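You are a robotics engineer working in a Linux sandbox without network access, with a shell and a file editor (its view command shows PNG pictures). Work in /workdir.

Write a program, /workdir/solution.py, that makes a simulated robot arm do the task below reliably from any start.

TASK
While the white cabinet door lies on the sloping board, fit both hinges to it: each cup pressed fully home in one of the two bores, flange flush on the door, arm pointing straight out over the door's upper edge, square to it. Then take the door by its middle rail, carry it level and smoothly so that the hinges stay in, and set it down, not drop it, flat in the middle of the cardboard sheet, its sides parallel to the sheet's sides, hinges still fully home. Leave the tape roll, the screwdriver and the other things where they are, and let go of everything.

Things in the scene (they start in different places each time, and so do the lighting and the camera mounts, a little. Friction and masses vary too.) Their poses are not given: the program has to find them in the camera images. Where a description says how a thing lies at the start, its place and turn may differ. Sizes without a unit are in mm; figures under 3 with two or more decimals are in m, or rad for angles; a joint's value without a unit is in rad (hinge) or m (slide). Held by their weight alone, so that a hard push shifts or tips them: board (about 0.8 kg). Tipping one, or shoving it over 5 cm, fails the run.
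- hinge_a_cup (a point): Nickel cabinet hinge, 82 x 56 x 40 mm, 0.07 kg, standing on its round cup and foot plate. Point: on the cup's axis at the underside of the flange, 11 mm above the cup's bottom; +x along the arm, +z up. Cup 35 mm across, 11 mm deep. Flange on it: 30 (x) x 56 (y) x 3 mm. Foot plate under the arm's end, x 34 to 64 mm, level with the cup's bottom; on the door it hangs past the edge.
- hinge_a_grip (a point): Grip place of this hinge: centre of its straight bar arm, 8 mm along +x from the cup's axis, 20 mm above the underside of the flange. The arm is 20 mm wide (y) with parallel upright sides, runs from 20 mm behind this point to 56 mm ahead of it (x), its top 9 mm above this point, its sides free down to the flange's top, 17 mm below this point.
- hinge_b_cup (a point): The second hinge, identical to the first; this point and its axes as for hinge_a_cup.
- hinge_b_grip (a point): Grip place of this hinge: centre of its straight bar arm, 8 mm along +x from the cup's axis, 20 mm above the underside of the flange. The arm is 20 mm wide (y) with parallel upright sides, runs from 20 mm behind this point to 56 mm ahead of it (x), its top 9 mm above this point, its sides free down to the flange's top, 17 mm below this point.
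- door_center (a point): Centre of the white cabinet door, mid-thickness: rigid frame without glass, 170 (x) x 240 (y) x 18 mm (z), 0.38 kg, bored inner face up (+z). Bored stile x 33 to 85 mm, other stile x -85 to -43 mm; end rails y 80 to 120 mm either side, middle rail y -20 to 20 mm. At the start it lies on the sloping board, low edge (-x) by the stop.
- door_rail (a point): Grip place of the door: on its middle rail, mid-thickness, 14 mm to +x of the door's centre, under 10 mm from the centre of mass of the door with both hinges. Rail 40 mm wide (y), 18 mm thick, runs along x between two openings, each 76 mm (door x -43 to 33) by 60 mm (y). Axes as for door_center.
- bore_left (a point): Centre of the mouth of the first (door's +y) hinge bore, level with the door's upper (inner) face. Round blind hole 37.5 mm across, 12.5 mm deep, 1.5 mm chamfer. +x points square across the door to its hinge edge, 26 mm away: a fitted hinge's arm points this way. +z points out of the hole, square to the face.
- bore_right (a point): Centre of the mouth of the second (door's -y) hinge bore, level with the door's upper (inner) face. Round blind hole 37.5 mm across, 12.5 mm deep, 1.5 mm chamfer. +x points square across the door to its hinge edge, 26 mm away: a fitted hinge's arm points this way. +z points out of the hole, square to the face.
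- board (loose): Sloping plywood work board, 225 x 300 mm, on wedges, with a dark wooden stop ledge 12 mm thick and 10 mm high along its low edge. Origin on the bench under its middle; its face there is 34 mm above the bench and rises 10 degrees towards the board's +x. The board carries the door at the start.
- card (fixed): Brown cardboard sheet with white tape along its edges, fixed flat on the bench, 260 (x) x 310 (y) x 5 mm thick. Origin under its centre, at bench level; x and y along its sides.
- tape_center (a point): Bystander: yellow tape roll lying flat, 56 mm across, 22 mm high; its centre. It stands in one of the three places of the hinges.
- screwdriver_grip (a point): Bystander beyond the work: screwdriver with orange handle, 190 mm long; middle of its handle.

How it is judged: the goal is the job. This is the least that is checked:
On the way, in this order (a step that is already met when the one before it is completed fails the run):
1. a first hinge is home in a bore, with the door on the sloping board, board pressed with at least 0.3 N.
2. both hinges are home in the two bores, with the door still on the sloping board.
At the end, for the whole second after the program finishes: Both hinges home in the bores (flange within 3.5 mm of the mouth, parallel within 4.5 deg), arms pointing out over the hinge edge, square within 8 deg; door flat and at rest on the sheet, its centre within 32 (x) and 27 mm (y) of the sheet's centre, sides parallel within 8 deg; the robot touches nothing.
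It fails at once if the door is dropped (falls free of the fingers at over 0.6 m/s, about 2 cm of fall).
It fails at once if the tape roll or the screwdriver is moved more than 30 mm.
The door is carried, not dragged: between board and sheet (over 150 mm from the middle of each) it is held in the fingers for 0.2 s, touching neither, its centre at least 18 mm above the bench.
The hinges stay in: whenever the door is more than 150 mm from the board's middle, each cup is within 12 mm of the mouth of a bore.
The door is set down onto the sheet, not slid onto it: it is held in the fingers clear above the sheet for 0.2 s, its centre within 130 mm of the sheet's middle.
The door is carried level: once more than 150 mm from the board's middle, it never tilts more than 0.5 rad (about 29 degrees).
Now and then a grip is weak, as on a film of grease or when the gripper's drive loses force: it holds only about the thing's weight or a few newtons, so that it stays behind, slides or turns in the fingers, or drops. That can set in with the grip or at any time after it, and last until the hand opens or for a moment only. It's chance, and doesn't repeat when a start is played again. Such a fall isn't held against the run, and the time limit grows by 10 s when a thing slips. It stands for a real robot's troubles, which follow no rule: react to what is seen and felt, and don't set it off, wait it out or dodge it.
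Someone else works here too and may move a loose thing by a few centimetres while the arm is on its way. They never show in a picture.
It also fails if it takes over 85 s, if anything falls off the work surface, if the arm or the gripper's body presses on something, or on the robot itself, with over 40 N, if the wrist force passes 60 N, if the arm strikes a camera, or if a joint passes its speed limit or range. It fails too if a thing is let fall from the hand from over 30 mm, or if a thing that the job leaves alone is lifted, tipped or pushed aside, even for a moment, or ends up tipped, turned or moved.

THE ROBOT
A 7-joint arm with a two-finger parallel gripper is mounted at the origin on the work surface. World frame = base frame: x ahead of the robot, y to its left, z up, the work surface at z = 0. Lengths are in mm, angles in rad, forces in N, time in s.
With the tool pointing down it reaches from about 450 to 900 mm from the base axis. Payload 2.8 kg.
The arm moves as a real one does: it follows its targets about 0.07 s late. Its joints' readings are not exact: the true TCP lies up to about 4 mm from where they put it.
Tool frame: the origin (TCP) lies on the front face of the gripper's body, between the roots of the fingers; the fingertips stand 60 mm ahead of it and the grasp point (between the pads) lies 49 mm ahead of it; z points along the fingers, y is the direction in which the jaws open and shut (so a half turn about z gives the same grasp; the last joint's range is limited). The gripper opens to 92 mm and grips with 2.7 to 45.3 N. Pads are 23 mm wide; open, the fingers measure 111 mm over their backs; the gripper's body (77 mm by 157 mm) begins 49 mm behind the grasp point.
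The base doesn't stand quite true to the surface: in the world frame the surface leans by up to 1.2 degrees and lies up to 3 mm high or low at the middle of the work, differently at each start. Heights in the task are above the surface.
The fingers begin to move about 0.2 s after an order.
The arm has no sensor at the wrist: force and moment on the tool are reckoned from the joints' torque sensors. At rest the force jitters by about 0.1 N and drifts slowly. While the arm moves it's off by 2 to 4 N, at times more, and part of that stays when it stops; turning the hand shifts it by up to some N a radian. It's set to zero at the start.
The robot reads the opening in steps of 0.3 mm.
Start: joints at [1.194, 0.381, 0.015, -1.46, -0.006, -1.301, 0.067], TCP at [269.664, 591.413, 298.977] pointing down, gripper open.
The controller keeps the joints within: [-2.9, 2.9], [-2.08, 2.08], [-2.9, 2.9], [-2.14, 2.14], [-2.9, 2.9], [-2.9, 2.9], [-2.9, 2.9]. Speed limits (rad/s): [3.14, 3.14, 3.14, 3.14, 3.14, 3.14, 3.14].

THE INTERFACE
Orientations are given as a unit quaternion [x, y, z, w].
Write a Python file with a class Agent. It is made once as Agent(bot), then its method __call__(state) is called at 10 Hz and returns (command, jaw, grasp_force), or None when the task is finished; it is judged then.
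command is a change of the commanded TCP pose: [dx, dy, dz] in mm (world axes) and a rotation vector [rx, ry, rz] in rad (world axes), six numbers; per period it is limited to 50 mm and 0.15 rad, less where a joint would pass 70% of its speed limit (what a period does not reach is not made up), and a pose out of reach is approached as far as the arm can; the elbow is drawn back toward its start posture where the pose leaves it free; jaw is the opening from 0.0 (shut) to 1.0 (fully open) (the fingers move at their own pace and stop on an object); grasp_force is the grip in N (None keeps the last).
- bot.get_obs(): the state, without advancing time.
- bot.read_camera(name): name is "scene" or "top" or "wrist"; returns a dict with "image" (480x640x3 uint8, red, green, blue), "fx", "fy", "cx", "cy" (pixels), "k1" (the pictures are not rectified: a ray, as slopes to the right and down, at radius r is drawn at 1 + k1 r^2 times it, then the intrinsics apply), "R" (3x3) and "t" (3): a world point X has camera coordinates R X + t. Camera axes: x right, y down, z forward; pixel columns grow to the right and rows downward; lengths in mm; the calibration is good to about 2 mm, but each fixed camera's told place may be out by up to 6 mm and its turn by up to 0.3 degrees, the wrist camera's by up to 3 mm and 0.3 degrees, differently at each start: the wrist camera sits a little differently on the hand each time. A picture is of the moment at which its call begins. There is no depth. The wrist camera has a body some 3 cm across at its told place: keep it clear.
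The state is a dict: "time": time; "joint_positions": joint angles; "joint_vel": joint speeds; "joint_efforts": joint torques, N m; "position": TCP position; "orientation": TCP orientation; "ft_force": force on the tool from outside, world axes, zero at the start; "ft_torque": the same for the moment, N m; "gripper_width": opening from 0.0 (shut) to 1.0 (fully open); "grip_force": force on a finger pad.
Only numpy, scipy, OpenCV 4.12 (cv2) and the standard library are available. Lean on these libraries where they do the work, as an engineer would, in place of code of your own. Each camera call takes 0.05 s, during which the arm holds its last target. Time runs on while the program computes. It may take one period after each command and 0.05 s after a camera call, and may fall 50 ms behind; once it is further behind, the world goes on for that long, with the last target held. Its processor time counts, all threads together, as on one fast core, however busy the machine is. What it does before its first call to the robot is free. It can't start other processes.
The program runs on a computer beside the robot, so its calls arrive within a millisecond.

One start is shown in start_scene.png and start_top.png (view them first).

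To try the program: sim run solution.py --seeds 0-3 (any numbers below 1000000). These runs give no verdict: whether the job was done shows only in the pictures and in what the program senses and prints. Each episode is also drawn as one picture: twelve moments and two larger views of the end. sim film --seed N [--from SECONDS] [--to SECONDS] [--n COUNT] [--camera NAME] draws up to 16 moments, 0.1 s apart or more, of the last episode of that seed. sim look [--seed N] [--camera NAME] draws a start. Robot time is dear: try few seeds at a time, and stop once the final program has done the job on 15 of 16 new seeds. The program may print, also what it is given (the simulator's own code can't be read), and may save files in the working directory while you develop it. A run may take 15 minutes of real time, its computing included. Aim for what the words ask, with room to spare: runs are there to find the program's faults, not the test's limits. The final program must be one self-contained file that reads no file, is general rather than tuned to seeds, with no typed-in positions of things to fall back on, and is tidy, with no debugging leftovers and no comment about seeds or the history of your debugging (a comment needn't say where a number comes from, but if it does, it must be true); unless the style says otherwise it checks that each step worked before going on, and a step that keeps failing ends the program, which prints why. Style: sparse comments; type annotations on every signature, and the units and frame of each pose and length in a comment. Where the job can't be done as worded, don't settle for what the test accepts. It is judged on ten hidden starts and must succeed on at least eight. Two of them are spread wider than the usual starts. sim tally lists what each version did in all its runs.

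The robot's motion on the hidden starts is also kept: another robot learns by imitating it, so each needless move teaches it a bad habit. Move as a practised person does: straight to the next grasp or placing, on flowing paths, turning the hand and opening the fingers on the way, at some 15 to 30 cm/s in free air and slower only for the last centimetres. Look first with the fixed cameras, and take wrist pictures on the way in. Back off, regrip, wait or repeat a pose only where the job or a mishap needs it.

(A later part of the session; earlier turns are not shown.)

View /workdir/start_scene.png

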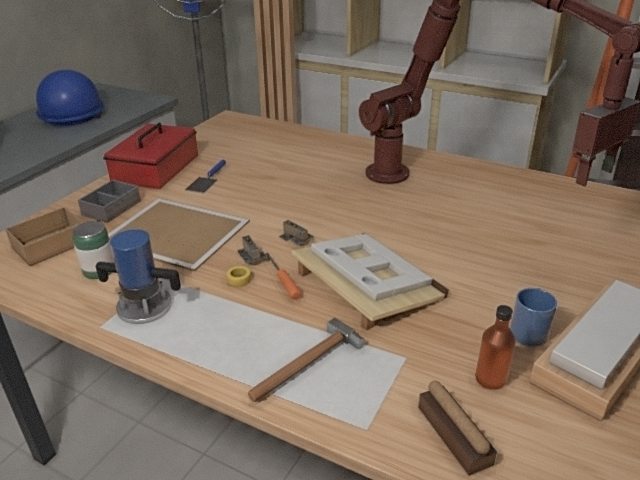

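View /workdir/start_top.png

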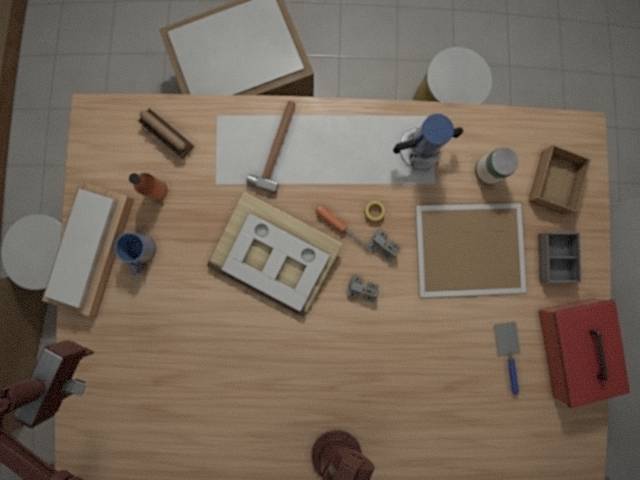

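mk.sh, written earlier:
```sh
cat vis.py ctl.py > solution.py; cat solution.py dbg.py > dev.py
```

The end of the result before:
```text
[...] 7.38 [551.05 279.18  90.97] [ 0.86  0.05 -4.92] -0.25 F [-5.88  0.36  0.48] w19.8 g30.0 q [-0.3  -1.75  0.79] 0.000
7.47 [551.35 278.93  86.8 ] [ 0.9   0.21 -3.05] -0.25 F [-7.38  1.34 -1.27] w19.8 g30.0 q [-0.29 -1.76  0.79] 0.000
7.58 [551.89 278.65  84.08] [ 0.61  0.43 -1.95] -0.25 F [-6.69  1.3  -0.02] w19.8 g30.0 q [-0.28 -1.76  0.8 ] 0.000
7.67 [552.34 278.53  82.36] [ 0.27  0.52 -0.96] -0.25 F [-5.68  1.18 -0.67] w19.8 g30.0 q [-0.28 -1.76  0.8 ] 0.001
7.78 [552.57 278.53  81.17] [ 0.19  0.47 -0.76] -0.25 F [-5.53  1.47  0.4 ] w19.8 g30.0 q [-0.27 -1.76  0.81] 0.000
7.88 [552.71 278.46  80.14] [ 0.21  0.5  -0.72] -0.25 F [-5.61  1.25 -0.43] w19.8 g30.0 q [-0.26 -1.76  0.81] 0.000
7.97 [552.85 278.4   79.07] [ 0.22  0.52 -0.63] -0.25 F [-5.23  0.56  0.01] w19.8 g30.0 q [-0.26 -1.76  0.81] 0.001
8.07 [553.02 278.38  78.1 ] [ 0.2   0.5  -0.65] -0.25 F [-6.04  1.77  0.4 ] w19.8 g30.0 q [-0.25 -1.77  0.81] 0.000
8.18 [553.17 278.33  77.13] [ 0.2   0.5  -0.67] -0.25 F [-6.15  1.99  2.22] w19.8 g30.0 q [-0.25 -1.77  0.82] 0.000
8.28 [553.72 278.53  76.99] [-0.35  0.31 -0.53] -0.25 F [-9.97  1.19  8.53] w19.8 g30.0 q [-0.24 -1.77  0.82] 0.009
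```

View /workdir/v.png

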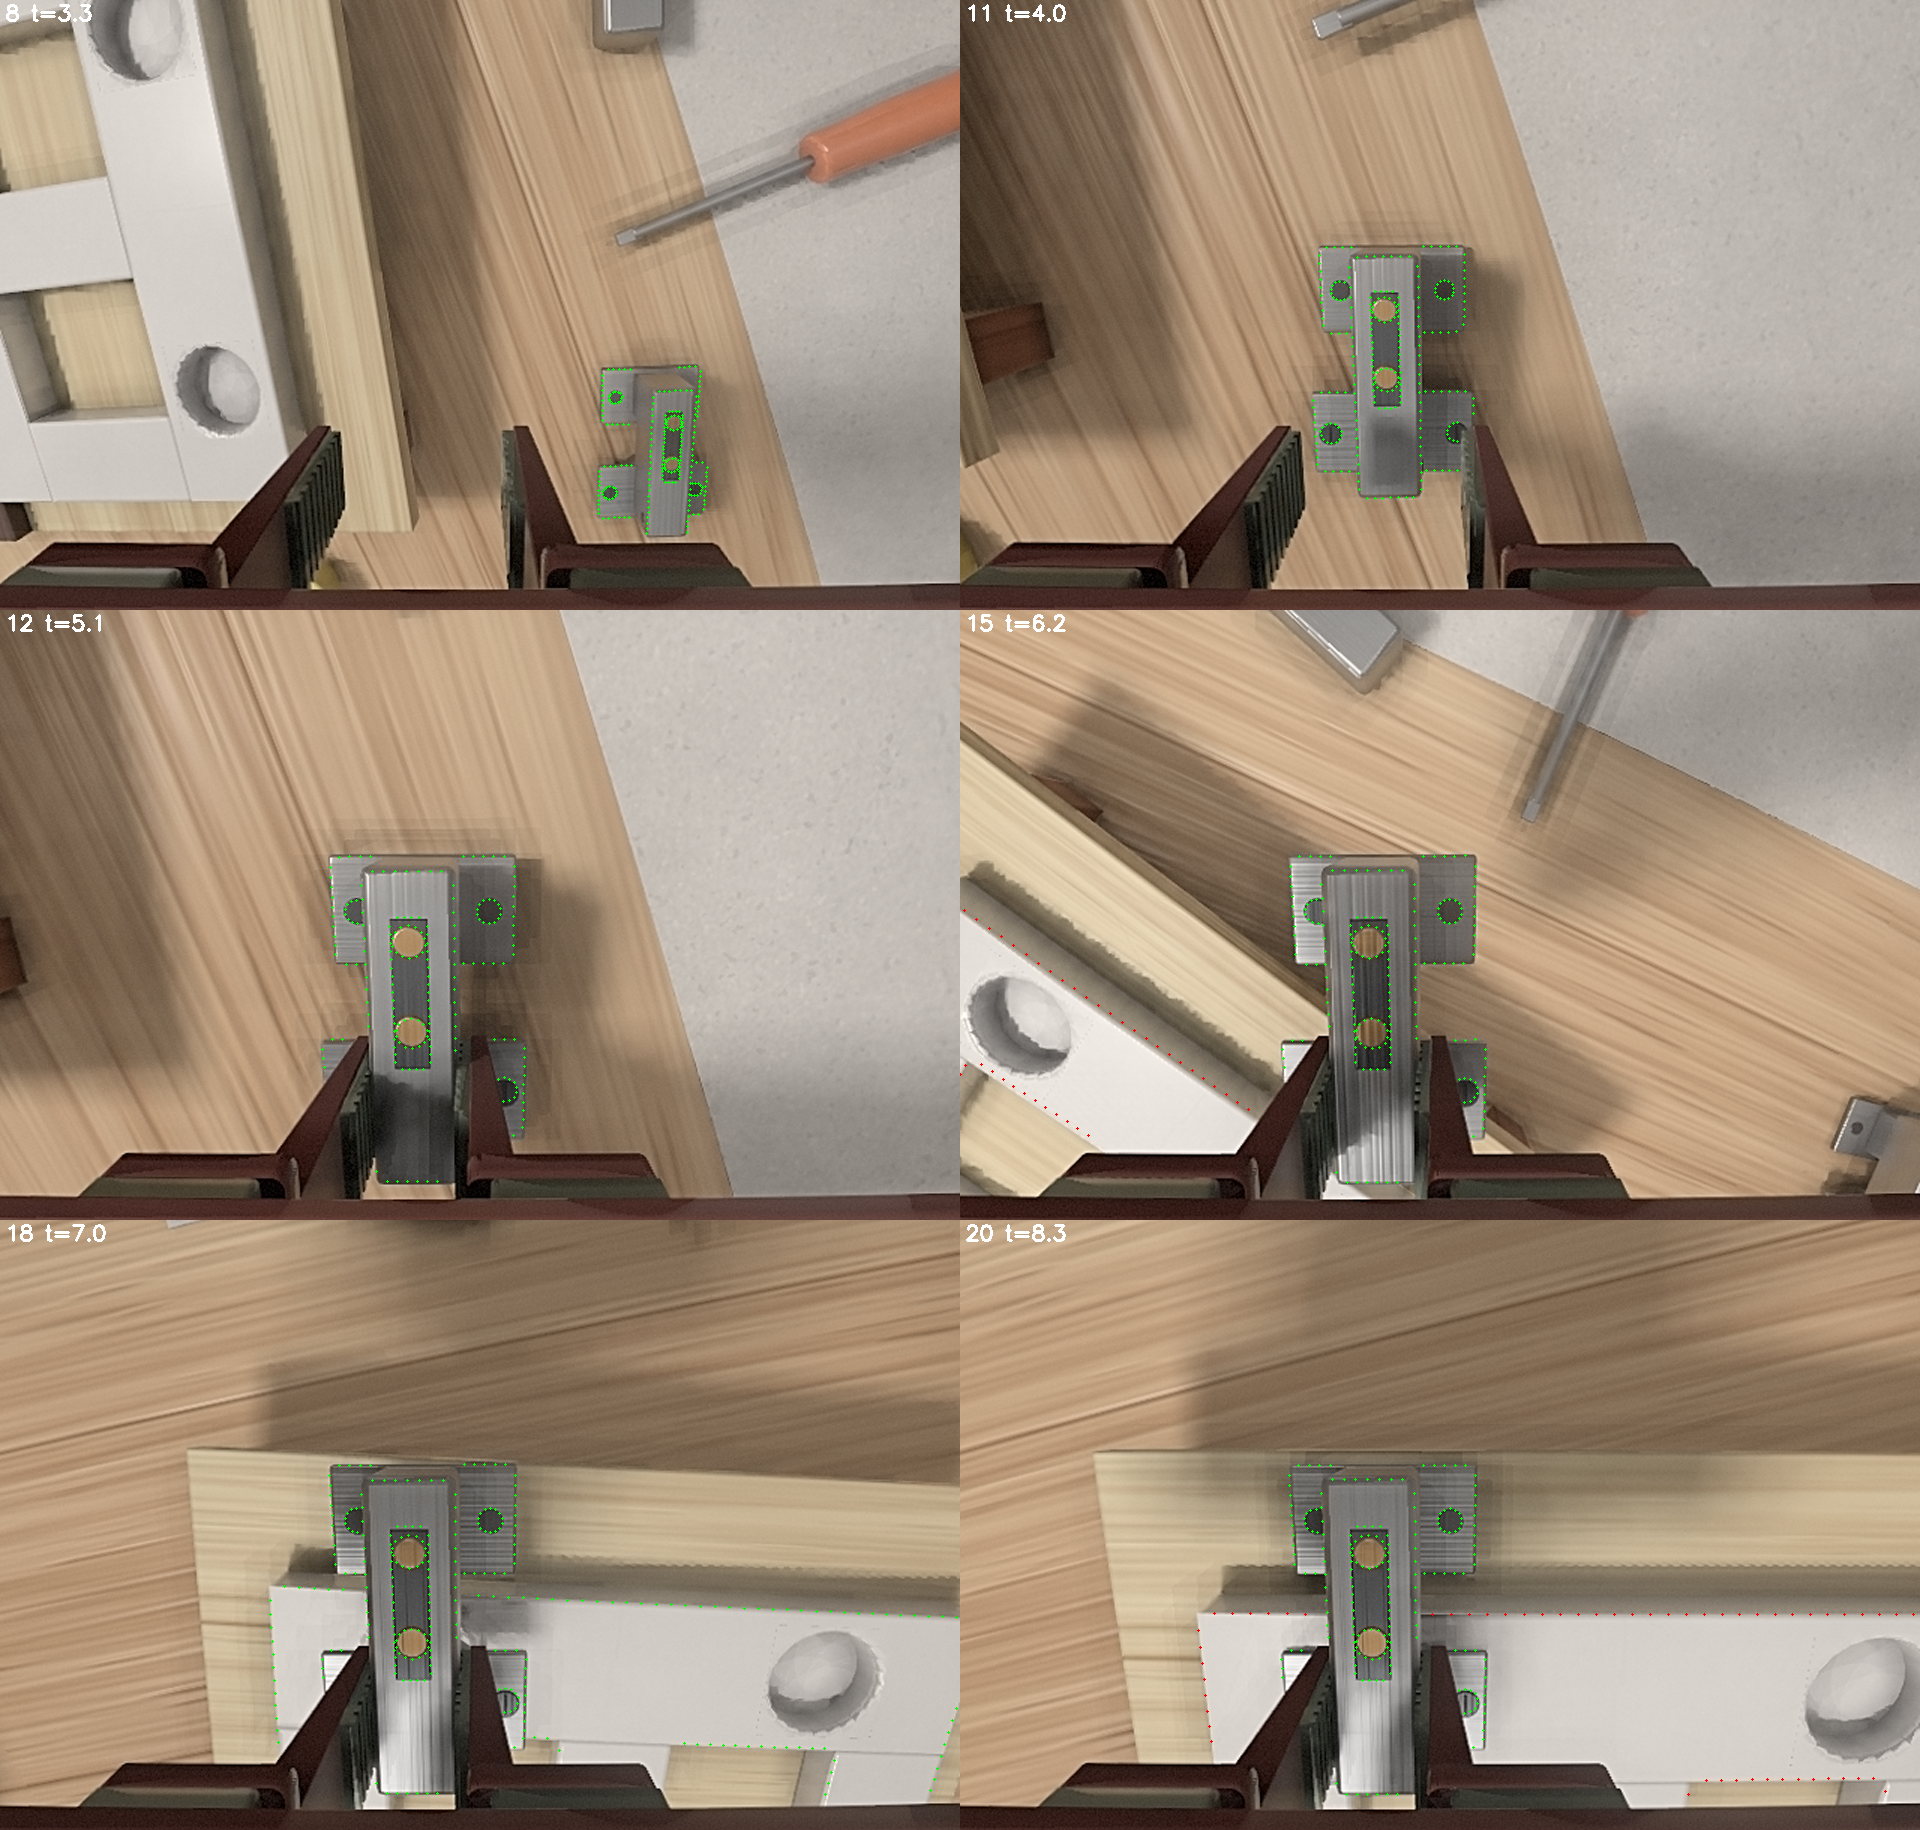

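```bash
cd /workdir; python3 - <<'E'
s=open('ctl.py').read()
s=s.replace("abs(off[2]) < 2.5","abs(off[2]) < 5").replace("self.time += 0.05","self.time = self.clock()").replace('''def __init__(self, state: dict[str, Any]) -> None:
        self.opening''','''def __init__(self, bot: Any) -> None:
        state = bot.get_obs()
        self.clock: Callable[[], float] = lambda: bot.get_obs()["time"]
        self.opening''').replace("Arm(self.bot.get_obs())","Arm(self.bot)").replace("< 60","< 40")
open('ctl.py','w').write(s)
E
sh mk.sh; sim run dev.py --seeds 12-13; ls d
```

```text
seed 12: ran (25.77 s, 0.37 s of it while the program computed)
  peaks (forces smoothed over 0.04 s; joint_speed as a share of its limit): {'wrist_N': 27.37, 'joint_speed': 0.5}
  printed:
      7.47 home? 0 True [-0.13  0.55 -3.11] [ 0.13 -0.02 -0.  ]
     17.17 home? 1 True [-0.3  -0.46 -4.82] [-0.02 -0.1  -0.02]
    tag 535_5819 maxcpu 0.17
seed 13: ran (28.32 s, 0.57 s of it while the program computed)
  peaks (forces smoothed over 0.04 s; joint_speed as a share of its limit): {'wrist_N': 10.56, 'joint_speed': 0.56}; upsets: ['hinge_a was moved 32 mm at 3.5 s']
  printed:
     10.41 home? 0 True [-0.43 -0.07 -1.78] [-0.11 -0.19 -0.13]
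     18.62 home? 1 True [ 0.23  0.44 -2.12] [ 0.03 -0.01  0.38]
    tag 720_5794 maxcpu 0.184
seed 12 drawn, picture: /workdir/pics/film_20_12.png
seed 13 drawn, picture: /workdir/pics/film_20_13.png
2 run
p2.pkl
r_535_5819.pkl
r_535_5819.txt
r_720_5794.pkl
r_720_5794.txt
r_790_5790.pkl
r_790_5790.txt
s0.pkl
s1.pkl
s10.pkl
s11.pkl
s12.pkl
s13.pkl
s14.pkl
s15.pkl
s2.pkl
s3.pkl
s4.pkl
s5.pkl
s6.pkl
s7.pkl
s8.pkl
s9.pkl
```

View /workdir/pics/film_20_12.png

```bash
cd /workdir; cat d/r_535_5819.txt; grep -v "door False" d/r_720_5794.txt; python3 show.py 535_5819 log 15.5 25
```

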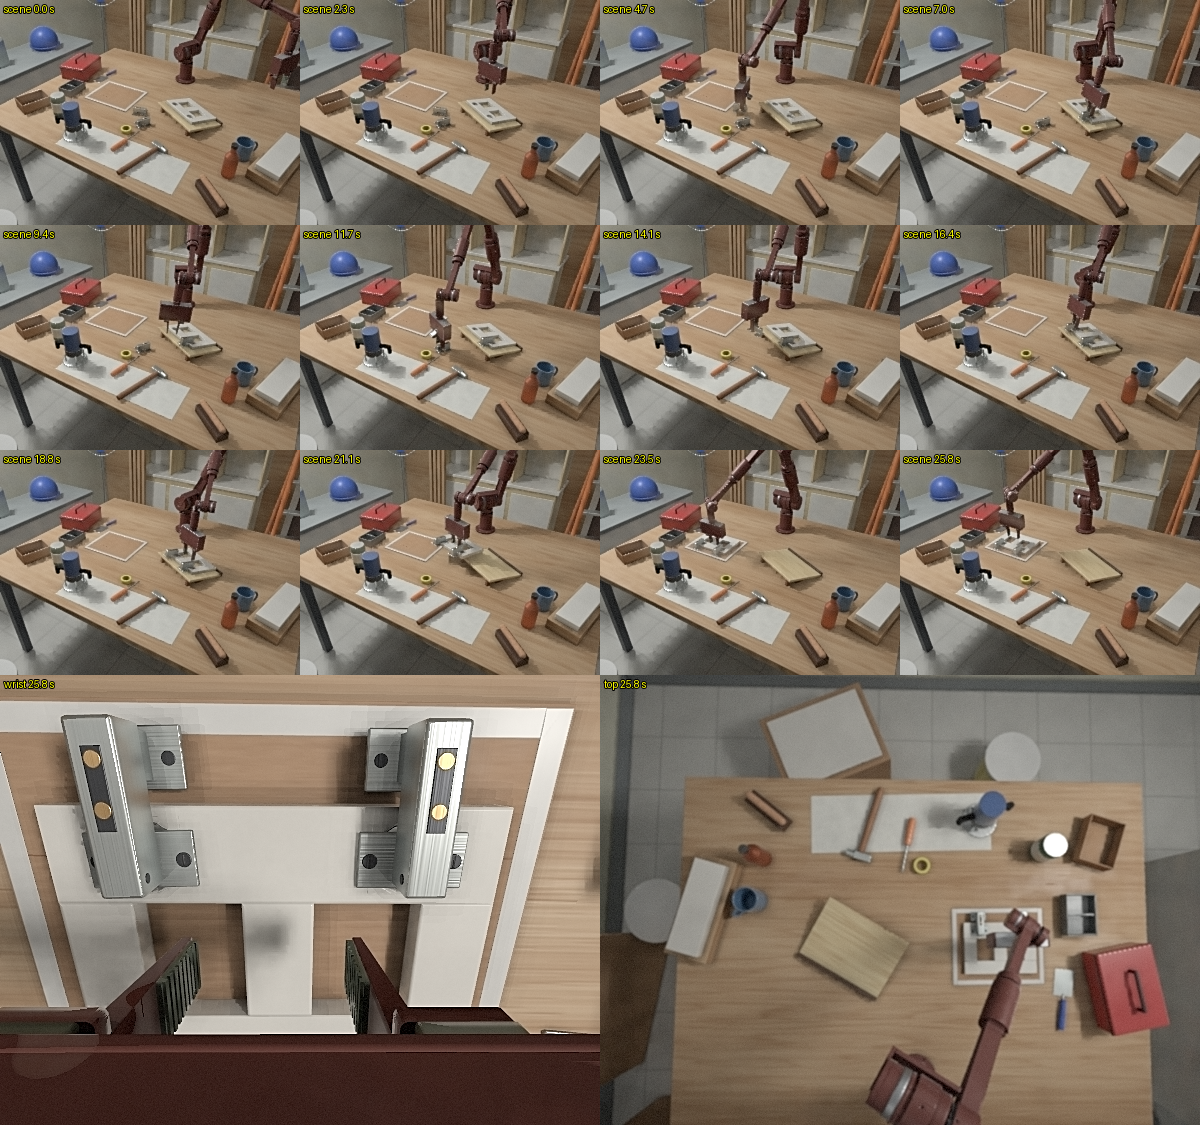

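```text
  0.42 pick_hinge
  0.52  pic 2 hinge False [517.56 -19.06  11.  ] [  0.     0.   -74.27] 0.0 0
  0.97  pic 3 hinge False [517.56 -19.06  11.  ] [  0.     0.   -74.27] 0.0 0
  1.42  pic 4 door True [393.77 204.05  38.08] [ -5.13  -9.07 -29.99] 0.96 192
  1.42  pic 4 hinge False [517.57 -19.06  10.27] [ -0.13  -0.41 -74.27] 0.0 0
  1.87  pic 5 hinge False [517.57 -19.06  10.27] [ -0.13  -0.41 -74.27] 0.0 0
  2.32  pic 6 hinge False [517.57 -19.06  10.27] [ -0.13  -0.41 -74.27] 0.0 0
  2.77  pic 7 hinge True [513.25 -25.12  10.72] [  0.12  -0.37 -74.66] 0.75 177
  3.02  pic 8 hinge True [513.32 -24.41  10.49] [  0.13  -0.36 -74.71] 0.73 277
  3.27  pic 9 hinge True [513.46 -23.68  10.44] [  0.1   -0.34 -74.8 ] 0.69 266
  3.52  pic 10 hinge True [513.53 -23.37  10.49] [  0.03  -0.36 -74.85] 0.69 253
  4.37 insert_hinge
  4.57  pic 11 heldH True [ -9.84   0.26 -20.43] [ 0.35 -1.36 -0.26] 0.72 187
  4.57  pic 11 door False [393.77 204.05  38.08] [ -5.13  -9.07 -29.99] 0.96 192
  5.02  pic 12 heldH True [ -9.86   0.3  -20.04] [ 0.46 -1.17 -0.25] 0.73 187
  5.02  pic 12 door False [393.77 204.05  38.08] [ -5.13  -9.07 -29.99] 0.96 192
  5.47  pic 13 heldH True [ -9.89   0.32 -19.89] [ 0.5  -1.11 -0.24] 0.7 187
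  5.47  pic 13 door False [393.77 204.05  38.08] [ -5.13  -9.07 -29.99] 0.96 192
  5.72  pic 14 heldH True [ -9.96   0.33 -19.88] [ 0.53 -1.05 -0.21] 0.73 187
  5.72  pic 14 door False [393.77 204.05  38.08] [ -5.13  -9.07 -29.99] 0.96 192
  5.97  pic 15 heldH True [ -9.98   0.3  -19.88] [ 0.53 -1.04 -0.19] 0.7 187
  5.97  pic 15 door True [393.29 204.57  38.27] [ -5.42  -9.33 -30.06] 0.95 77
  6.22  pic 16 heldH True [ -9.98   0.28 -19.87] [ 0.53 -1.04 -0.17] 0.71 187
  6.22  pic 16 door True [393.21 204.67  38.24] [ -5.41  -9.29 -30.09] 0.86 72
  7.47  pic 17 heldH True [ -9.96   0.27 -19.94] [ 0.55 -1.04 -0.14] 0.69 187
  7.47  pic 17 door True [393.21 204.64  38.37] [ -5.39  -9.25 -30.11] 0.93 54
  7.47 home? 0 True [-0.13  0.55 -3.11] [ 0.13 -0.02 -0.  ]
  7.82 pick_hinge
  8.02  pic 18 hinge False [628.7   17.25  10.98] [ -0.13  -0.41 150.  ] 0.0 0
  8.47  pic 19 hinge False [628.7   17.25  10.98] [ -0.13  -0.41 150.  ] 0.0 0
  8.92  pic 20 hinge True [624.77   8.57   9.43] [ -0.2   -0.03 149.41] 0.63 224
  9.32  pic 21 hinge True [624.72   8.38   9.36] [ -0.25   0.1  149.46] 0.68 222
  9.77  pic 22 hinge True [624.73   8.23   9.47] [ -0.24   0.14 149.42] 0.71 216
 10.22  pic 23 hinge True [625.27   8.47   9.53] [ -0.25   0.16 149.45] 0.76 132
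 10.67  pic 24 hinge True [625.81   9.1    9.32] [ -0.32   0.16 149.5 ] 0.69 211
 10.92  pic 25 hinge True [626.23   9.56   9.35] [ -0.37   0.16 149.56] 0.67 244
 11.17  pic 26 hinge True [626.46  10.31   9.56] [ -0.39   0.18 149.6 ] 0.72 254
 11.42  pic 27 hinge True [626.54  10.76   9.77] [ -0.41   0.18 149.62] 0.72 254
 12.27 insert_hinge
 12.47  pic 28 heldH True [ -9.23  -0.39 -19.73] [-0.28 -0.6   0.48] 0.69 190
 12.47  pic 28 door False [393.21 204.64  38.37] [ -5.39  -9.25 -30.11] 0.93 54
 12.92  pic 29 heldH True [ -9.27  -0.41 -19.68] [-0.28 -0.63  0.49] 0.69 190
 12.92  pic 29 door False [393.21 204.64  38.37] [ -5.39  -9.25 -30.11] 0.93 54
 13.37  pic 30 heldH True [ -9.34  -0.42 -19.69] [-0.33 -0.6   0.46] 0.66 189
 13.37  pic 30 door False [393.21 204.64  38.37] [ -5.39  -9.25 -30.11] 0.93 54
 13.82  pic 31 heldH True [ -9.26  -0.32 -19.55] [-0.22 -0.78  0.47] 0.62 189
 13.82  pic 31 door False [393.21 204.64  38.37] [ -5.39  -9.25 -30.11] 0.93 54
 14.27  pic 32 heldH True [ -9.25  -0.21 -19.6 ] [-0.13 -0.84  0.44] 0.67 188
 14.27  pic 32 door False [393.21 204.64  38.37] [ -5.39  -9.25 -30.11] 0.93 54
 14.72  pic 33 heldH True [ -9.26  -0.15 -19.48] [-0.16 -0.83  0.41] 0.7 189
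 14.72  pic 33 door False [393.21 204.64  38.37] [ -5.39  -9.25 -30.11] 0.93 54
 15.17  pic 34 heldH True [ -9.36  -0.15 -19.41] [-0.15 -0.68  0.36] 0.67 188
 15.17  pic 34 door False [393.21 204.64  38.37] [ -5.39  -9.25 -30.11] 0.93 54
 15.42  pic 35 heldH True [ -9.37  -0.18 -19.29] [-0.1  -0.55  0.31] 0.67 189
 15.42  pic 35 door False [393.21 204.64  38.37] [ -5.39  -9.25 -30.11] 0.93 54
 15.67  pic 36 heldH True [ -9.42  -0.2  -19.21] [-0.05 -0.4   0.3 ] 0.63 189
 15.67  pic 36 door True [393.03 204.57  38.49] [ -5.37  -9.25 -30.11] 0.89 45
 15.92  pic 37 heldH True [ -9.4   -0.21 -19.06] [-0.01 -0.32  0.29] 0.6 189
 15.92  pic 37 door True [392.99 204.52  38.53] [ -5.36  -9.25 -30.09] 0.87 58
 17.17  pic 38 heldH True [ -9.62   0.11 -19.7 ] [ 0.1  -0.39  0.08] 0.69 187
 17.17  pic 38 door False [392.99 204.52  38.53] [ -5.36  -9.25 -30.09] 0.87 58
 17.17 home? 1 True [-0.3  -0.46 -4.82] [-0.02 -0.1  -0.02]
 17.52 pick_door
 17.72  pic 39 door False [392.99 204.52  38.53] [ -5.36  -9.25 -30.09] 0.87 58
 17.97  pic 40 door True [392.98 204.48  38.57] [ -5.37  -9.26 -30.09] 0.91 61
 18.22  pic 41 door True [392.84 204.23  37.89] [ -5.36  -9.23 -30.09] 0.72 113
 18.47  pic 42 door True [395.03 203.07  37.55] [ -6.1   -9.97 -29.97] 0.76 164
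 18.72  pic 43 door True [395.06 203.06  37.56] [ -6.13 -10.   -29.96] 0.78 136
 19.47 place_door
 19.67  pic 44 heldD True [-16.17  -0.23  -8.39] [-0.5  -7.31 -0.17] 0.71 75
 20.12  pic 45 heldD True [-16.06  -0.13  -8.4 ] [-0.58 -7.32 -0.12] 0.67 74
 20.57  pic 46 heldD True [-16.04  -0.11  -8.42] [-0.61 -7.35 -0.09] 0.63 74
 21.02  pic 47 heldD True [-16.23   1.7   -3.28] [ 1.01 -7.12 -0.15] 0.66 73
 21.47  pic 48 heldD True [-16.22   1.8   -3.16] [ 1.05 -7.12 -0.16] 0.61 76
 21.92  pic 49 heldD True [-16.39   2.52  -2.25] [ 1.14 -6.75 -0.48] 0.72 74
 22.17  pic 50 heldD True [-16.39   2.58  -2.23] [ 1.13 -6.74 -0.48] 0.68 74
 22.42  pic 51 heldD True [-16.42   2.63  -2.19] [ 1.12 -6.71 -0.46] 0.71 74
 22.67  pic 52 heldD True [-16.4    2.66  -2.25] [ 1.12 -6.76 -0.45] 0.75 74
 22.92  pic 53 heldD True [-16.39   2.68  -2.31] [ 1.1  -6.78 -0.42] 0.78 73
  0.61 pick_hinge
  0.71  pic 2 hinge False [641.47 -19.25  11.  ] [   0.      0.   -177.14] 0.0 0
  1.16  pic 3 hinge False [641.47 -19.25  11.  ] [   0.      0.   -177.14] 0.0 0
  1.61  pic 4 hinge False [641.47 -19.25  11.  ] [   0.      0.   -177.14] 0.0 0
  2.06  pic 5 hinge False [641.47 -19.25  11.  ] [   0.      0.   -177.14] 0.0 0
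  2.51  pic 6 door True [524.11 255.95  40.73] [ -2.38  -9.92 -12.03] 0.96 192
  2.51  pic 6 hinge False [641.46 -19.24  13.25] [  -0.3    -0.14 -177.13] 0.0 0
  2.96  pic 7 hinge False [641.46 -19.24  13.25] [  -0.3    -0.14 -177.13] 0.0 0
  3.41  pic 8 hinge False [641.46 -19.24  13.25] [  -0.3    -0.14 -177.13] 0.0 0
  3.86  pic 9 hinge True [634.26 -24.29   8.44] [   0.25    0.35 -177.51] 0.73 244
  4.11  pic 10 hinge True [634.54 -24.2    7.83] [   0.41    0.41 -177.69] 0.74 253
  4.36  pic 11 hinge True [634.77 -24.1    7.61] [   0.47    0.42 -177.81] 0.75 254
  4.61  pic 12 hinge True [634.84 -24.12   7.53] [   0.52    0.5  -177.91] 0.71 257
  4.86  pic 13 hinge True [635.05 -24.23   7.48] [   0.56    0.57 -178.02] 0.67 265
  5.71 insert_hinge
  5.91  pic 14 heldH True [ -9.22   0.26 -21.14] [-0.3  -1.28 -0.22] 0.67 195
  6.36  pic 15 heldH True [ -9.19   0.32 -21.28] [-0.25 -1.48 -0.23] 0.69 195
  6.81  pic 16 heldH True [ -9.06   0.33 -21.28] [-0.19 -1.7  -0.23] 0.66 195
  6.81  pic 16 door True [524.6  256.48  41.09] [ -2.6   -9.81 -12.02] 0.9 53
  7.26  pic 17 heldH True [ -9.16   0.31 -21.34] [-0.15 -1.66 -0.21] 0.65 195
  7.26  pic 17 door True [524.52 256.82  41.14] [ -2.54  -9.73 -12.06] 0.87 84
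  7.71  pic 18 heldH True [ -8.58   0.09 -19.86] [-0.05 -2.2  -0.36] 0.7 185
  7.71  pic 18 door True [524.34 256.86  41.35] [ -2.54  -9.65 -12.1 ] 0.89 81
  8.16  pic 19 heldH True [ -9.23   0.18 -22.49] [ 0.24 -2.31  0.1 ] 0.66 194
  8.16  pic 19 door True [524.55 256.87  41.51] [ -2.54  -9.68 -12.09] 0.92 85
  8.41  pic 20 heldH True [ -9.35   0.17 -22.31] [ 0.29 -2.05  0.11] 0.6 194
  8.41  pic 20 door True [526.3  257.72  44.72] [ -3.48 -10.38 -11.91] 0.93 83
  8.66  pic 21 heldH True [ -9.39   0.19 -22.2 ] [ 0.31 -1.9   0.1 ] 0.61 194
  8.66  pic 21 door True [525.92 258.17  44.5 ] [ -2.85 -10.45 -11.82] 0.94 96
  8.91  pic 22 heldH True [ -9.68  -0.23 -21.35] [-0.45 -1.06  0.06] 0.66 191
  8.91  pic 22 door True [525.9  258.78  43.98] [ -2.79 -10.41 -11.83] 0.79 98
  9.16  pic 23 heldH True [ -9.67  -0.25 -21.32] [-0.5  -1.09  0.06] 0.67 188
  9.16  pic 23 door True [524.34 257.06  40.1 ] [ -2.95  -9.28 -11.81] 0.78 78
 10.41  pic 24 heldH True [ -9.67  -0.23 -21.36] [-0.48 -1.14  0.06] 0.62 191
 10.41  pic 24 door True [524.46 257.22  40.31] [ -2.81  -9.09 -11.81] 0.8 55
 10.41 home? 0 True [-0.43 -0.07 -1.78] [-0.11 -0.19 -0.13]
 10.76 pick_hinge
 10.96  pic 25 hinge False [441.31 -45.89  12.9 ] [ -0.3   -0.14 107.14] 0.0 0
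 11.41  pic 26 hinge False [441.31 -45.89  12.9 ] [ -0.3   -0.14 107.14] 0.0 0
 11.86  pic 27 hinge False [441.31 -45.89  12.9 ] [ -0.3   -0.14 107.14] 0.0 0
 12.31  pic 28 hinge False [441.31 -45.89  12.9 ] [ -0.3   -0.14 107.14] 0.0 0
 12.66  pic 29 hinge False [441.31 -45.89  12.9 ] [ -0.3   -0.14 107.14] 0.0 0
 12.91  pic 30 hinge False [441.31 -45.89  12.9 ] [ -0.3   -0.14 107.14] 0.0 0
 13.12  pic 31 hinge True [417.11 -77.31  13.27] [ -0.27  -0.11 108.74] 0.63 59
 13.38  pic 32 hinge True [416.79 -77.9   10.7 ] [  0.25   0.68 106.82] 0.67 158
 13.62  pic 33 hinge True [416.88 -77.39  10.  ] [  0.29   0.76 106.8 ] 0.65 242
 13.88  pic 34 hinge True [417.07 -77.28  10.11] [  0.33   0.84 106.9 ] 0.66 245
 14.62 insert_hinge
 14.82  pic 35 heldH True [-10.58   0.1  -20.05] [-0.3  -1.03  0.31] 0.69 188
 15.28  pic 36 heldH True [-10.71   0.16 -19.85] [-0.15 -0.81  0.32] 0.67 187
 15.72  pic 37 heldH True [-10.7    0.29 -19.67] [ 0.05 -0.75  0.31] 0.72 188
 16.18  pic 38 heldH True [-10.67   0.33 -19.58] [ 0.11 -0.84  0.29] 0.7 188
 16.18  pic 38 door True [524.4  256.26  41.06] [ -1.87  -9.14 -12.03] 0.9 76
 16.52  pic 39 heldH True [-10.74   0.33 -19.61] [ 0.14 -0.75  0.28] 0.71 187
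 16.52  pic 39 door True [523.8  255.99  40.46] [ -2.    -9.47 -12.07] 0.8 117
 16.77  pic 40 heldH True [-10.76   0.31 -19.52] [ 0.16 -0.65  0.27] 0.67 186
 16.77  pic 40 door True [523.78 256.32  40.38] [ -2.08  -9.54 -12.07] 0.84 95
 17.02  pic 41 heldH True [-10.74   0.26 -19.4 ] [ 0.16 -0.57  0.26] 0.66 185
 17.02  pic 41 door True [523.75 256.18  40.53] [ -2.06  -9.57 -12.08] 0.88 65
 17.27  pic 42 heldH True [-10.76   0.21 -19.23] [ 0.17 -0.41  0.26] 0.7 184
 17.27  pic 42 door True [523.81 256.19  40.61] [ -2.04  -9.57 -12.08] 0.88 57
 18.62  pic 43 heldH True [-10.63   0.18 -18.96] [ 0.19 -0.39  0.25] 0.69 184
 18.62  pic 43 door True [523.95 256.23  40.61] [ -2.01  -9.57 -12.04] 0.91 40
 18.62 home? 1 True [ 0.23  0.44 -2.12] [ 0.03 -0.01  0.38]
 18.98 pick_door
 19.18  pic 44 door True [523.86 256.26  40.66] [ -2.01  -9.57 -12.03] 0.95 42
 19.43  pic 45 door True [523.78 256.27  40.82] [ -2.    -9.57 -12.01] 0.91 58
 19.68  pic 46 door True [523.75 256.13  40.55] [ -2.07  -9.58 -12.02] 0.83 116
 19.93  pic 47 door True [523.72 256.13  40.61] [ -2.15  -9.66 -12.01] 0.89 165
 20.18  pic 48 door True [523.77 256.19  40.73] [ -2.2   -9.72 -12.02] 0.88 146
 20.93 place_door
 21.12  pic 49 heldD True [-16.85   0.07  -5.4 ] [-0.35 -0.38 -0.19] 0.72 78
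 21.57  pic 50 heldD True [-16.8    0.22  -5.57] [-0.44 -0.57 -0.19] 0.62 78
 22.02  pic 51 heldD True [-16.74   0.24  -5.77] [-0.37 -0.99 -0.19] 0.65 78
 22.48  pic 52 heldD True [-16.21  -0.21  -5.79] [-0.13 -3.62 -0.15] 0.66 77
 22.93  pic 53 heldD True [-16.45   0.1   -5.88] [-0.1  -2.41 -0.11] 0.69 76
 23.38  pic 54 heldD True [-16.52   0.15  -5.95] [-0.06 -2.19 -0.08] 0.77 78
 23.73  pic 55 heldD True [-16.58   0.17  -5.8 ] [-0.05 -1.9  -0.07] 0.74 78
 23.98  pic 56 heldD True [-16.58   0.17  -5.77] [-0.02 -1.62 -0.08] 0.64 78
 24.23  pic 57 heldD True [-16.62   0.2   -5.55] [-0.04 -1.48 -0.07] 0.71 79
 24.48  pic 58 heldD True [-16.71   0.24  -5.31] [-0.03 -1.21 -0.06] 0.75 78
15.57 [435.39 103.84 118.63] [-14.72   5.55  -5.8 ] -0.45 F [ 0.83  2.37 -0.53] w19.8 g30.0 q [-0.46 -2.12  0.73] 0.000
15.67 [427.16 106.78 116.36] [-13.94   6.    -8.05] -0.5 F [ 0.15  2.3  -0.35] w19.8 g30.0 q [-0.55 -2.13  0.84] 0.013
15.82 [419.15 111.51 112.21] [-10.35   3.22 -11.17] -0.53 F [ 1.45  1.42 -0.82] w19.8 g30.0 q [-0.7  -2.13  0.91] 0.000
15.92 [412.24 114.66 106.08] [ -3.07  -0.24 -11.81] -0.53 F [-0.55  1.76  0.12] w19.8 g30.0 q [-0.82 -2.13  0.92] 0.020
16.07 [409.06 117.31  98.98] [ 0.9  -3.36 -9.55] -0.53 F [-0.43  1.58 -0.41] w19.8 g30.0 q [-0.9  -2.13  0.88] 0.000
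16.17 [409.73 116.42  93.37] [ 0.81 -2.8  -7.48] -0.53 F [0.79 2.03 0.12] w19.8 g30.0 q [-0.92 -2.13  0.85] 0.001
16.27 [410.99 114.53  89.13] [-0.03 -1.15 -5.76] -0.53 F [ 0.76  2.4  -0.57] w19.8 g30.0 q [-0.93 -2.13  0.82] 0.000
16.37 [411.19 113.71  85.39] [ 0.07 -0.5  -3.86] -0.53 F [-0.18  1.49  0.2 ] w19.8 g30.0 q [-0.93 -2.13  0.81] 0.000
16.47 [411.23 113.28  82.53] [ 0.25 -0.19 -2.29] -0.53 F [-0.39  2.64 -0.68] w19.8 g30.0 q [-0.93 -2.13  0.79] 0.000
16.57 [411.33 112.7   80.5 ] [ 0.3   0.3  -1.24] -0.53 F [ 0.2   2.27 -0.31] w19.8 g30.0 q [-0.94 -2.13  0.78] 0.001
16.67 [411.38 112.44  79.03] [ 0.41  0.46 -0.76] -0.53 F [-0.39  3.14  0.37] w19.8 g30.0 q [-0.94 -2.13  0.78] 0.000
16.77 [411.48 112.34  77.92] [ 0.46  0.47 -0.63] -0.53 F [0.38 2.89 0.69] w19.8 g30.0 q [-0.94 -2.13  0.77] 0.000
16.87 [411.63 112.23  76.91] [ 0.47  0.5  -0.6 ] -0.53 F [-0.3   2.6   0.54] w19.8 g30.0 q [-0.94 -2.13  0.77] 0.000
16.97 [411.74 112.12  75.88] [ 0.52  0.51 -0.56] -0.53 F [-0.36  2.54  0.51] w19.8 g30.0 q [-0.94 -2.13  0.76] 0.000
17.07 [411.92 112.03  74.92] [ 0.5   0.52 -0.58] -0.53 F [-1.15  2.38  2.1 ] w19.8 g30.0 q [-0.94 -2.13  0.76] 0.000
17.17 [411.9  111.99  74.59] [ 0.51  0.55 -0.25] -0.53 F [-9.27  4.6  20.1 ] w19.8 g30.0 q [-0.94 -2.13  0.75] 0.039
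17.32 [411.98 111.94  74.56] [ 0.43  0.61 -0.22] -0.53 F [-12.09   4.91  24.01] w19.8 g30.0 q [-0.94 -2.13  0.75] 0.000
17.42 [412.   111.96  74.57] [ 0.41  0.59 -0.23] -0.53 F [-12.01   4.89  23.93] w19.8 g30.0 q [-0.94 -2.13  0.75] 0.000
17.52 [413.19 109.4   73.88] [-1.49  3.56  4.92] -0.53 F [ 0.4   2.02 -0.48] w35.1 g0.0 q [-0.94 -2.13  0.75] 0.000
17.62 [411.94 109.38  74.45] [-2.02  4.61 15.64] -0.53 F [ 0.12  1.82 -0.65] w41.0 g0.0 q [-0.95 -2.13  0.75] 0.000
17.72 [409.37 109.75  80.57] [-1.93  6.39 25.07] -0.53 F [ 0.12  1.76 -1.21] w41.8 g0.0 q [-0.97 -2.13  0.77] 0.010
17.87 [407.63 112.48  94.51] [-2.03 12.43 21.78] -0.53 F [ 0.16 -0.21  0.07] w42.1 g0.0 q [-1.   -2.12  0.79] 0.002
17.97 [406.28 118.1  107.96] [-1.98 24.93 14.35] -0.53 F [0.4  1.54 0.15] w42.1 g0.0 q [-1.03 -2.11  0.82] 0.014
18.12 [405.03 130.65 117.85] [-1.32 35.8   4.91] -0.53 F [-0.35  0.2  -0.03] w47.5 g0.0 q [-1.04 -2.08  0.84] 0.002
18.22 [405.02 149.9  122.59] [-1.41 33.26 -6.6 ] -0.53 F [-0.73  1.99  0.57] w61.7 g0.0 q [-1.02 -2.06  0.85] 0.051
18.37 [403.53 174.09 120.46] [  0.46  19.19 -18.14] -0.53 F [0.19 0.57 0.62] w63.8 g0.0 q [-0.98 -2.03  0.85] 0.000
18.47 [403.77 188.16 111.53] [  2.15   8.2  -26.44] -0.52 F [0.46 2.63 0.76] w64.1 g0.0 q [-0.93 -2.01  0.83] 0.049
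18.62 [405.57 195.12  96.52] [  1.46   1.06 -24.34] -0.52 F [-0.56  1.53  0.68] w64.1 g0.0 q [-0.89 -2.01  0.81] 0.000
18.72 [408.97 197.05  82.48] [ -1.29  -1.23 -19.62] -0.52 F [0.48 2.44 0.74] w64.1 g0.0 q [-0.86 -2.01  0.79] 0.049
18.87 [408.37 196.5   69.76] [ -0.28  -0.91 -13.7 ] -0.52 F [-0.7   1.83  1.16] w64.1 g0.0 q [-0.84 -2.02  0.77] 0.001
18.97 [408.12 196.03  61.03] [ 0.23 -0.59 -9.84] -0.52 F [0.59 2.26 0.96] w64.1 g0.0 q [-0.83 -2.03  0.76] 0.000
19.07 [408.19 195.87  54.7 ] [ 0.34 -0.53 -7.1 ] -0.52 F [-0.25  1.52  0.52] w64.1 g0.0 q [-0.82 -2.03  0.76] 0.000
19.17 [408.37 195.75  50.22] [ 0.25 -0.46 -4.31] -0.52 F [0.38 3.51 0.32] w64.1 g0.0 q [-0.81 -2.04  0.75] 0.000
19.27 [408.4  195.71  47.3 ] [ 0.22 -0.42 -1.39] -0.52 F [-0.09  2.85  0.86] w64.1 g0.0 q [-0.8  -2.04  0.75] 0.000
19.37 [408.4  195.71  46.23] [ 0.21 -0.42 -0.32] -0.52 F [0.05 3.26 0.97] w48.0 g0.0 q [-0.8  -2.04  0.74] 0.000
19.47 [408.41 195.68  46.18] [ 0.03 -0.26  2.8 ] -0.52 F [0.2  2.66 1.5 ] w40.0 g45.0 q [-0.8  -2.04  0.74] 0.003
19.57 [408.25 195.86  46.18] [-0.23 -0.16  9.71] -0.52 F [ 0.61  2.27 -2.68] w40.0 g45.0 q [-0.8  -2.04  0.75] 0.001
19.67 [406.56 195.55  48.95] [ 0.85  0.56 17.17] -0.52 F [ 1.52  2.55 -5.22] w40.0 g45.0 q [-0.81 -2.04  0.75] 0.011
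19.82 [404.69 194.46  57.98] [ 2.44  0.02 15.98] -0.52 F [-0.59  2.31 -6.75] w40.0 g45.0 q [-0.83 -2.03  0.76] 0.001
19.92 [406.47 195.54  68.71] [ 1.05 -8.44 11.57] -0.51 F [ 0.01  2.59 -5.16] w40.0 g45.0 q [-0.84 -2.03  0.78] 0.000
20.02 [406.6  194.07  76.52] [  1.93 -19.83   8.68] -0.5 F [-1.35  4.55 -4.87] w40.0 g45.0 q [-0.85 -2.02  0.77] 0.000
20.12 [408.29 185.74  83.04] [  1.79 -28.92   5.67] -0.48 F [-0.22  3.69 -5.37] w40.0 g45.0 q [-0.86 -2.02  0.75] 0.012
20.27 [412.32 169.53  88.32] [ -0.26 -33.91   2.7 ] -0.45 F [ 0.72  2.1  -4.91] w40.0 g45.0 q [-0.87 -2.03  0.71] 0.000
20.37 [412.26 151.34  90.95] [  1.91 -37.59   1.25] -0.43 F [-1.32  3.34 -3.76] w40.0 g45.0 q [-0.87 -2.03  0.65] 0.000
20.47 [414.2  129.27  92.51] [  2.13 -37.41   0.1 ] -0.4 F [-0.19  3.53 -5.62] w40.0 g45.0 q [-0.87 -2.04  0.59] 0.002
20.57 [416.62 106.08  93.63] [  1.89 -36.13  -0.98] -0.38 F [ 0.06  3.48 -4.84] w40.0 g45.0 q [-0.87 -2.05  0.53] 0.016
20.72 [418.89  84.16  93.93] [  1.79 -36.12  -1.25] -0.36 F [-0.6   8.2  -5.68] w40.0 g45.0 q [-0.87 -2.05  0.45] 0.000
20.82 [420.64  62.12  93.88] [  2.23 -35.97  -1.18] -0.33 F [-1.03  2.16 -5.09] w40.0 g45.0 q [-0.86 -2.05  0.37] 0.000
20.92 [423.16  38.85  93.33] [  1.89 -34.61  -0.61] -0.31 F [-0.14  1.96 -4.06] w40.0 g45.0 q [-0.86 -2.05  0.3 ] 0.000
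21.02 [423.11  17.62  92.55] [  4.01 -35.72  -1.12] -0.29 F [-1.25  2.01 -5.6 ] w40.0 g45.0 q [-0.85 -2.05  0.23] 0.049
21.17 [425.14  -2.89  92.47] [  4.11 -37.35  -1.73] -0.26 F [-1.12  5.84 -4.88] w40.0 g45.0 q [-0.84 -2.04  0.15] 0.000
21.27 [426.54 -23.78  91.57] [  4.86 -38.5   -1.24] -0.24 F [-0.28  2.63 -4.47] w40.0 g45.0 q [-0.83 -2.04  0.08] 0.000
21.37 [429.56 -46.78  91.11] [  3.99 -37.51  -1.07] -0.22 F [ 0.09  1.94 -5.02] w40.0 g45.0 q [-0.82 -2.02 -0.  ] 0.000
21.47 [431.33 -69.55  90.78] [  3.83 -38.6    0.67] -0.19 F [-0.34  2.1  -4.22] w40.0 g45.0 q [-0.81 -2.01 -0.08] 0.017
21.62 [432.39 -90.46  91.06] [  4.67 -40.6    1.  ] -0.17 F [ 1.25  7.24 -5.07] w40.0 g45.0 q [-0.79 -1.99 -0.16] 0.001
21.72 [ 435.11 -113.96   92.03] [  3.95 -39.6    0.3 ] -0.15 F [-1.3   2.97 -4.69] w40.0 g45.0 q [-0.78 -1.97 -0.23] 0.000
21.82 [ 436.98 -138.63   92.79] [  4.14 -37.27  -0.38] -0.12 F [-0.93  1.09 -4.11] w40.0 g45.0 q [-0.77 -1.95 -0.29] 0.001
21.92 [ 438.76 -160.75   92.92] [  1.85 -37.71  -3.15] -0.1 F [-0.08  3.44 -5.2 ] w40.0 g45.0 q [-0.75 -1.93 -0.36] 0.033
22.07 [ 440.11 -181.62   91.82] [  1.08 -39.09  -5.43] -0.07 F [ 0.69  7.3  -5.03] w40.0 g45.0 q [-0.73 -1.91 -0.43] 0.000
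22.17 [ 439.53 -203.26   89.05] [  2.39 -39.85  -7.62] -0.05 F [-1.75  3.05 -5.34] w40.0 g45.0 q [-0.71 -1.89 -0.5 ] 0.012
22.32 [ 439.24 -227.45   85.16] [  2.97 -34.15 -11.61] -0.02 F [-4.66  3.54 -3.75] w40.0 g45.0 q [-0.68 -1.87 -0.56] 0.001
22.42 [ 442.08 -248.22   79.12] [ -0.2  -26.31 -15.52] -0.0 F [ 0.85  1.95 -4.08] w40.0 g45.0 q [-0.65 -1.85 -0.62] 0.018
22.57 [ 440.32 -266.39   70.21] [  0.64 -15.79 -18.08] 0.01 F [-1.2   1.19 -3.86] w40.0 g45.0 q [-0.62 -1.84 -0.66] 0.001
22.67 [ 441.98 -275.38   59.94] [ -2.04  -9.78 -17.26] 0.02 F [-0.04  2.44 -4.89] w40.0 g45.0 q [-0.59 -1.84 -0.69] 0.016
22.82 [ 440.95 -283.51   49.35] [ -1.89  -2.36 -13.83] 0.02 F [-0.17  2.11 -4.52] w40.0 g45.0 q [-0.56 -1.84 -0.71] 0.000
22.92 [ 441.31 -284.72   40.73] [ -2.91  -1.22 -10.43] 0.02 F [-1.44  1.16 -4.47] w40.0 g45.0 q [-0.53 -1.84 -0.71] 0.013
23.07 [ 439.81 -284.3    32.96] [-1.89 -1.68 -6.49] 0.02 F [-1.36  0.99 -3.72] w40.0 g45.0 q [-0.51 -1.85 -0.71] 0.001
23.17 [ 438.62 -284.     28.1 ] [-1.05 -1.98 -4.39] 0.02 F [-0.76  1.04 -5.29] w40.0 g45.0 q [-0.5  -1.86 -0.71] 0.000
23.27 [ 437.84 -284.45   25.15] [-0.53 -1.55 -3.44] 0.02 F [1.39 0.31 0.5 ] w40.0 g45.0 q [-0.49 -1.86 -0.7 ] 0.000
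23.37 [ 437.35 -284.52   23.09] [-0.03 -1.48 -1.38] 0.02 F [0.39 0.82 7.1 ] w40.0 g45.1 q [-0.47 -1.86 -0.69] 0.000
23.47 [ 437.37 -284.5    22.99] [-0.05 -1.49 -1.28] 0.02 F [-1.2   2.17 12.14] w40.0 g45.1 q [-0.46 -1.86 -0.69] 0.000
23.57 [ 437.36 -284.5    22.97] [-0.04 -1.49 -1.27] 0.02 F [-0.8   2.22 11.65] w40.0 g45.1 q [-0.45 -1.86 -0.68] 0.000
23.67 [ 438.02 -285.07   21.  ] [-0.43 -0.87  3.66] 0.02 F [-0.24  2.86  0.08] w55.5 g0.0 q [-0.44 -1.87 -0.68] 0.000
23.77 [ 437.15 -285.25   21.62] [ 1.19 -0.54 11.32] 0.02 F [ 0.91  2.48 -1.18] w63.0 g0.0 q [-0.44 -1.87 -0.67] 0.000
23.87 [ 436.46 -284.71   26.34] [ 2.98 -0.85 18.59] 0.02 F [-0.3   1.8  -0.53] w63.8 g0.0 q [-0.43 -1.87 -0.66] 0.000
23.97 [ 436.25 -283.89   35.65] [ 4.39 -1.43 22.57] 0.02 F [-1.61  1.11 -1.23] w64.1 g0.0 q [-0.43 -1.87 -0.65] 0.000
24.07 [ 438.27 -283.86   48.77] [ 3.47 -1.24 21.43] 0.02 F [-0.46  1.96 -0.79] w64.1 g0.0 q [-0.42 -1.86 -0.64] 0.000
24.17 [ 440.2  -283.77   62.16] [ 2.3  -1.17 16.33] 0.02 F [-2.39  1.7  -0.15] w64.1 g0.0 q [-0.42 -1.85 -0.63] 0.000
24.27 [ 441.63 -283.62   73.03] [ 1.14 -1.27  8.42] 0.02 F [-0.99  2.16  0.25] w64.1 g0.0 q [-0.41 -1.84 -0.62] 0.001
24.37 [ 442.45 -283.54   79.38] [ 0.31 -1.35  2.06] 0.02 F [ 0.19  0.98 -0.81] w64.1 g0.0 q [-0.41 -1.84 -0.61] 0.000
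```

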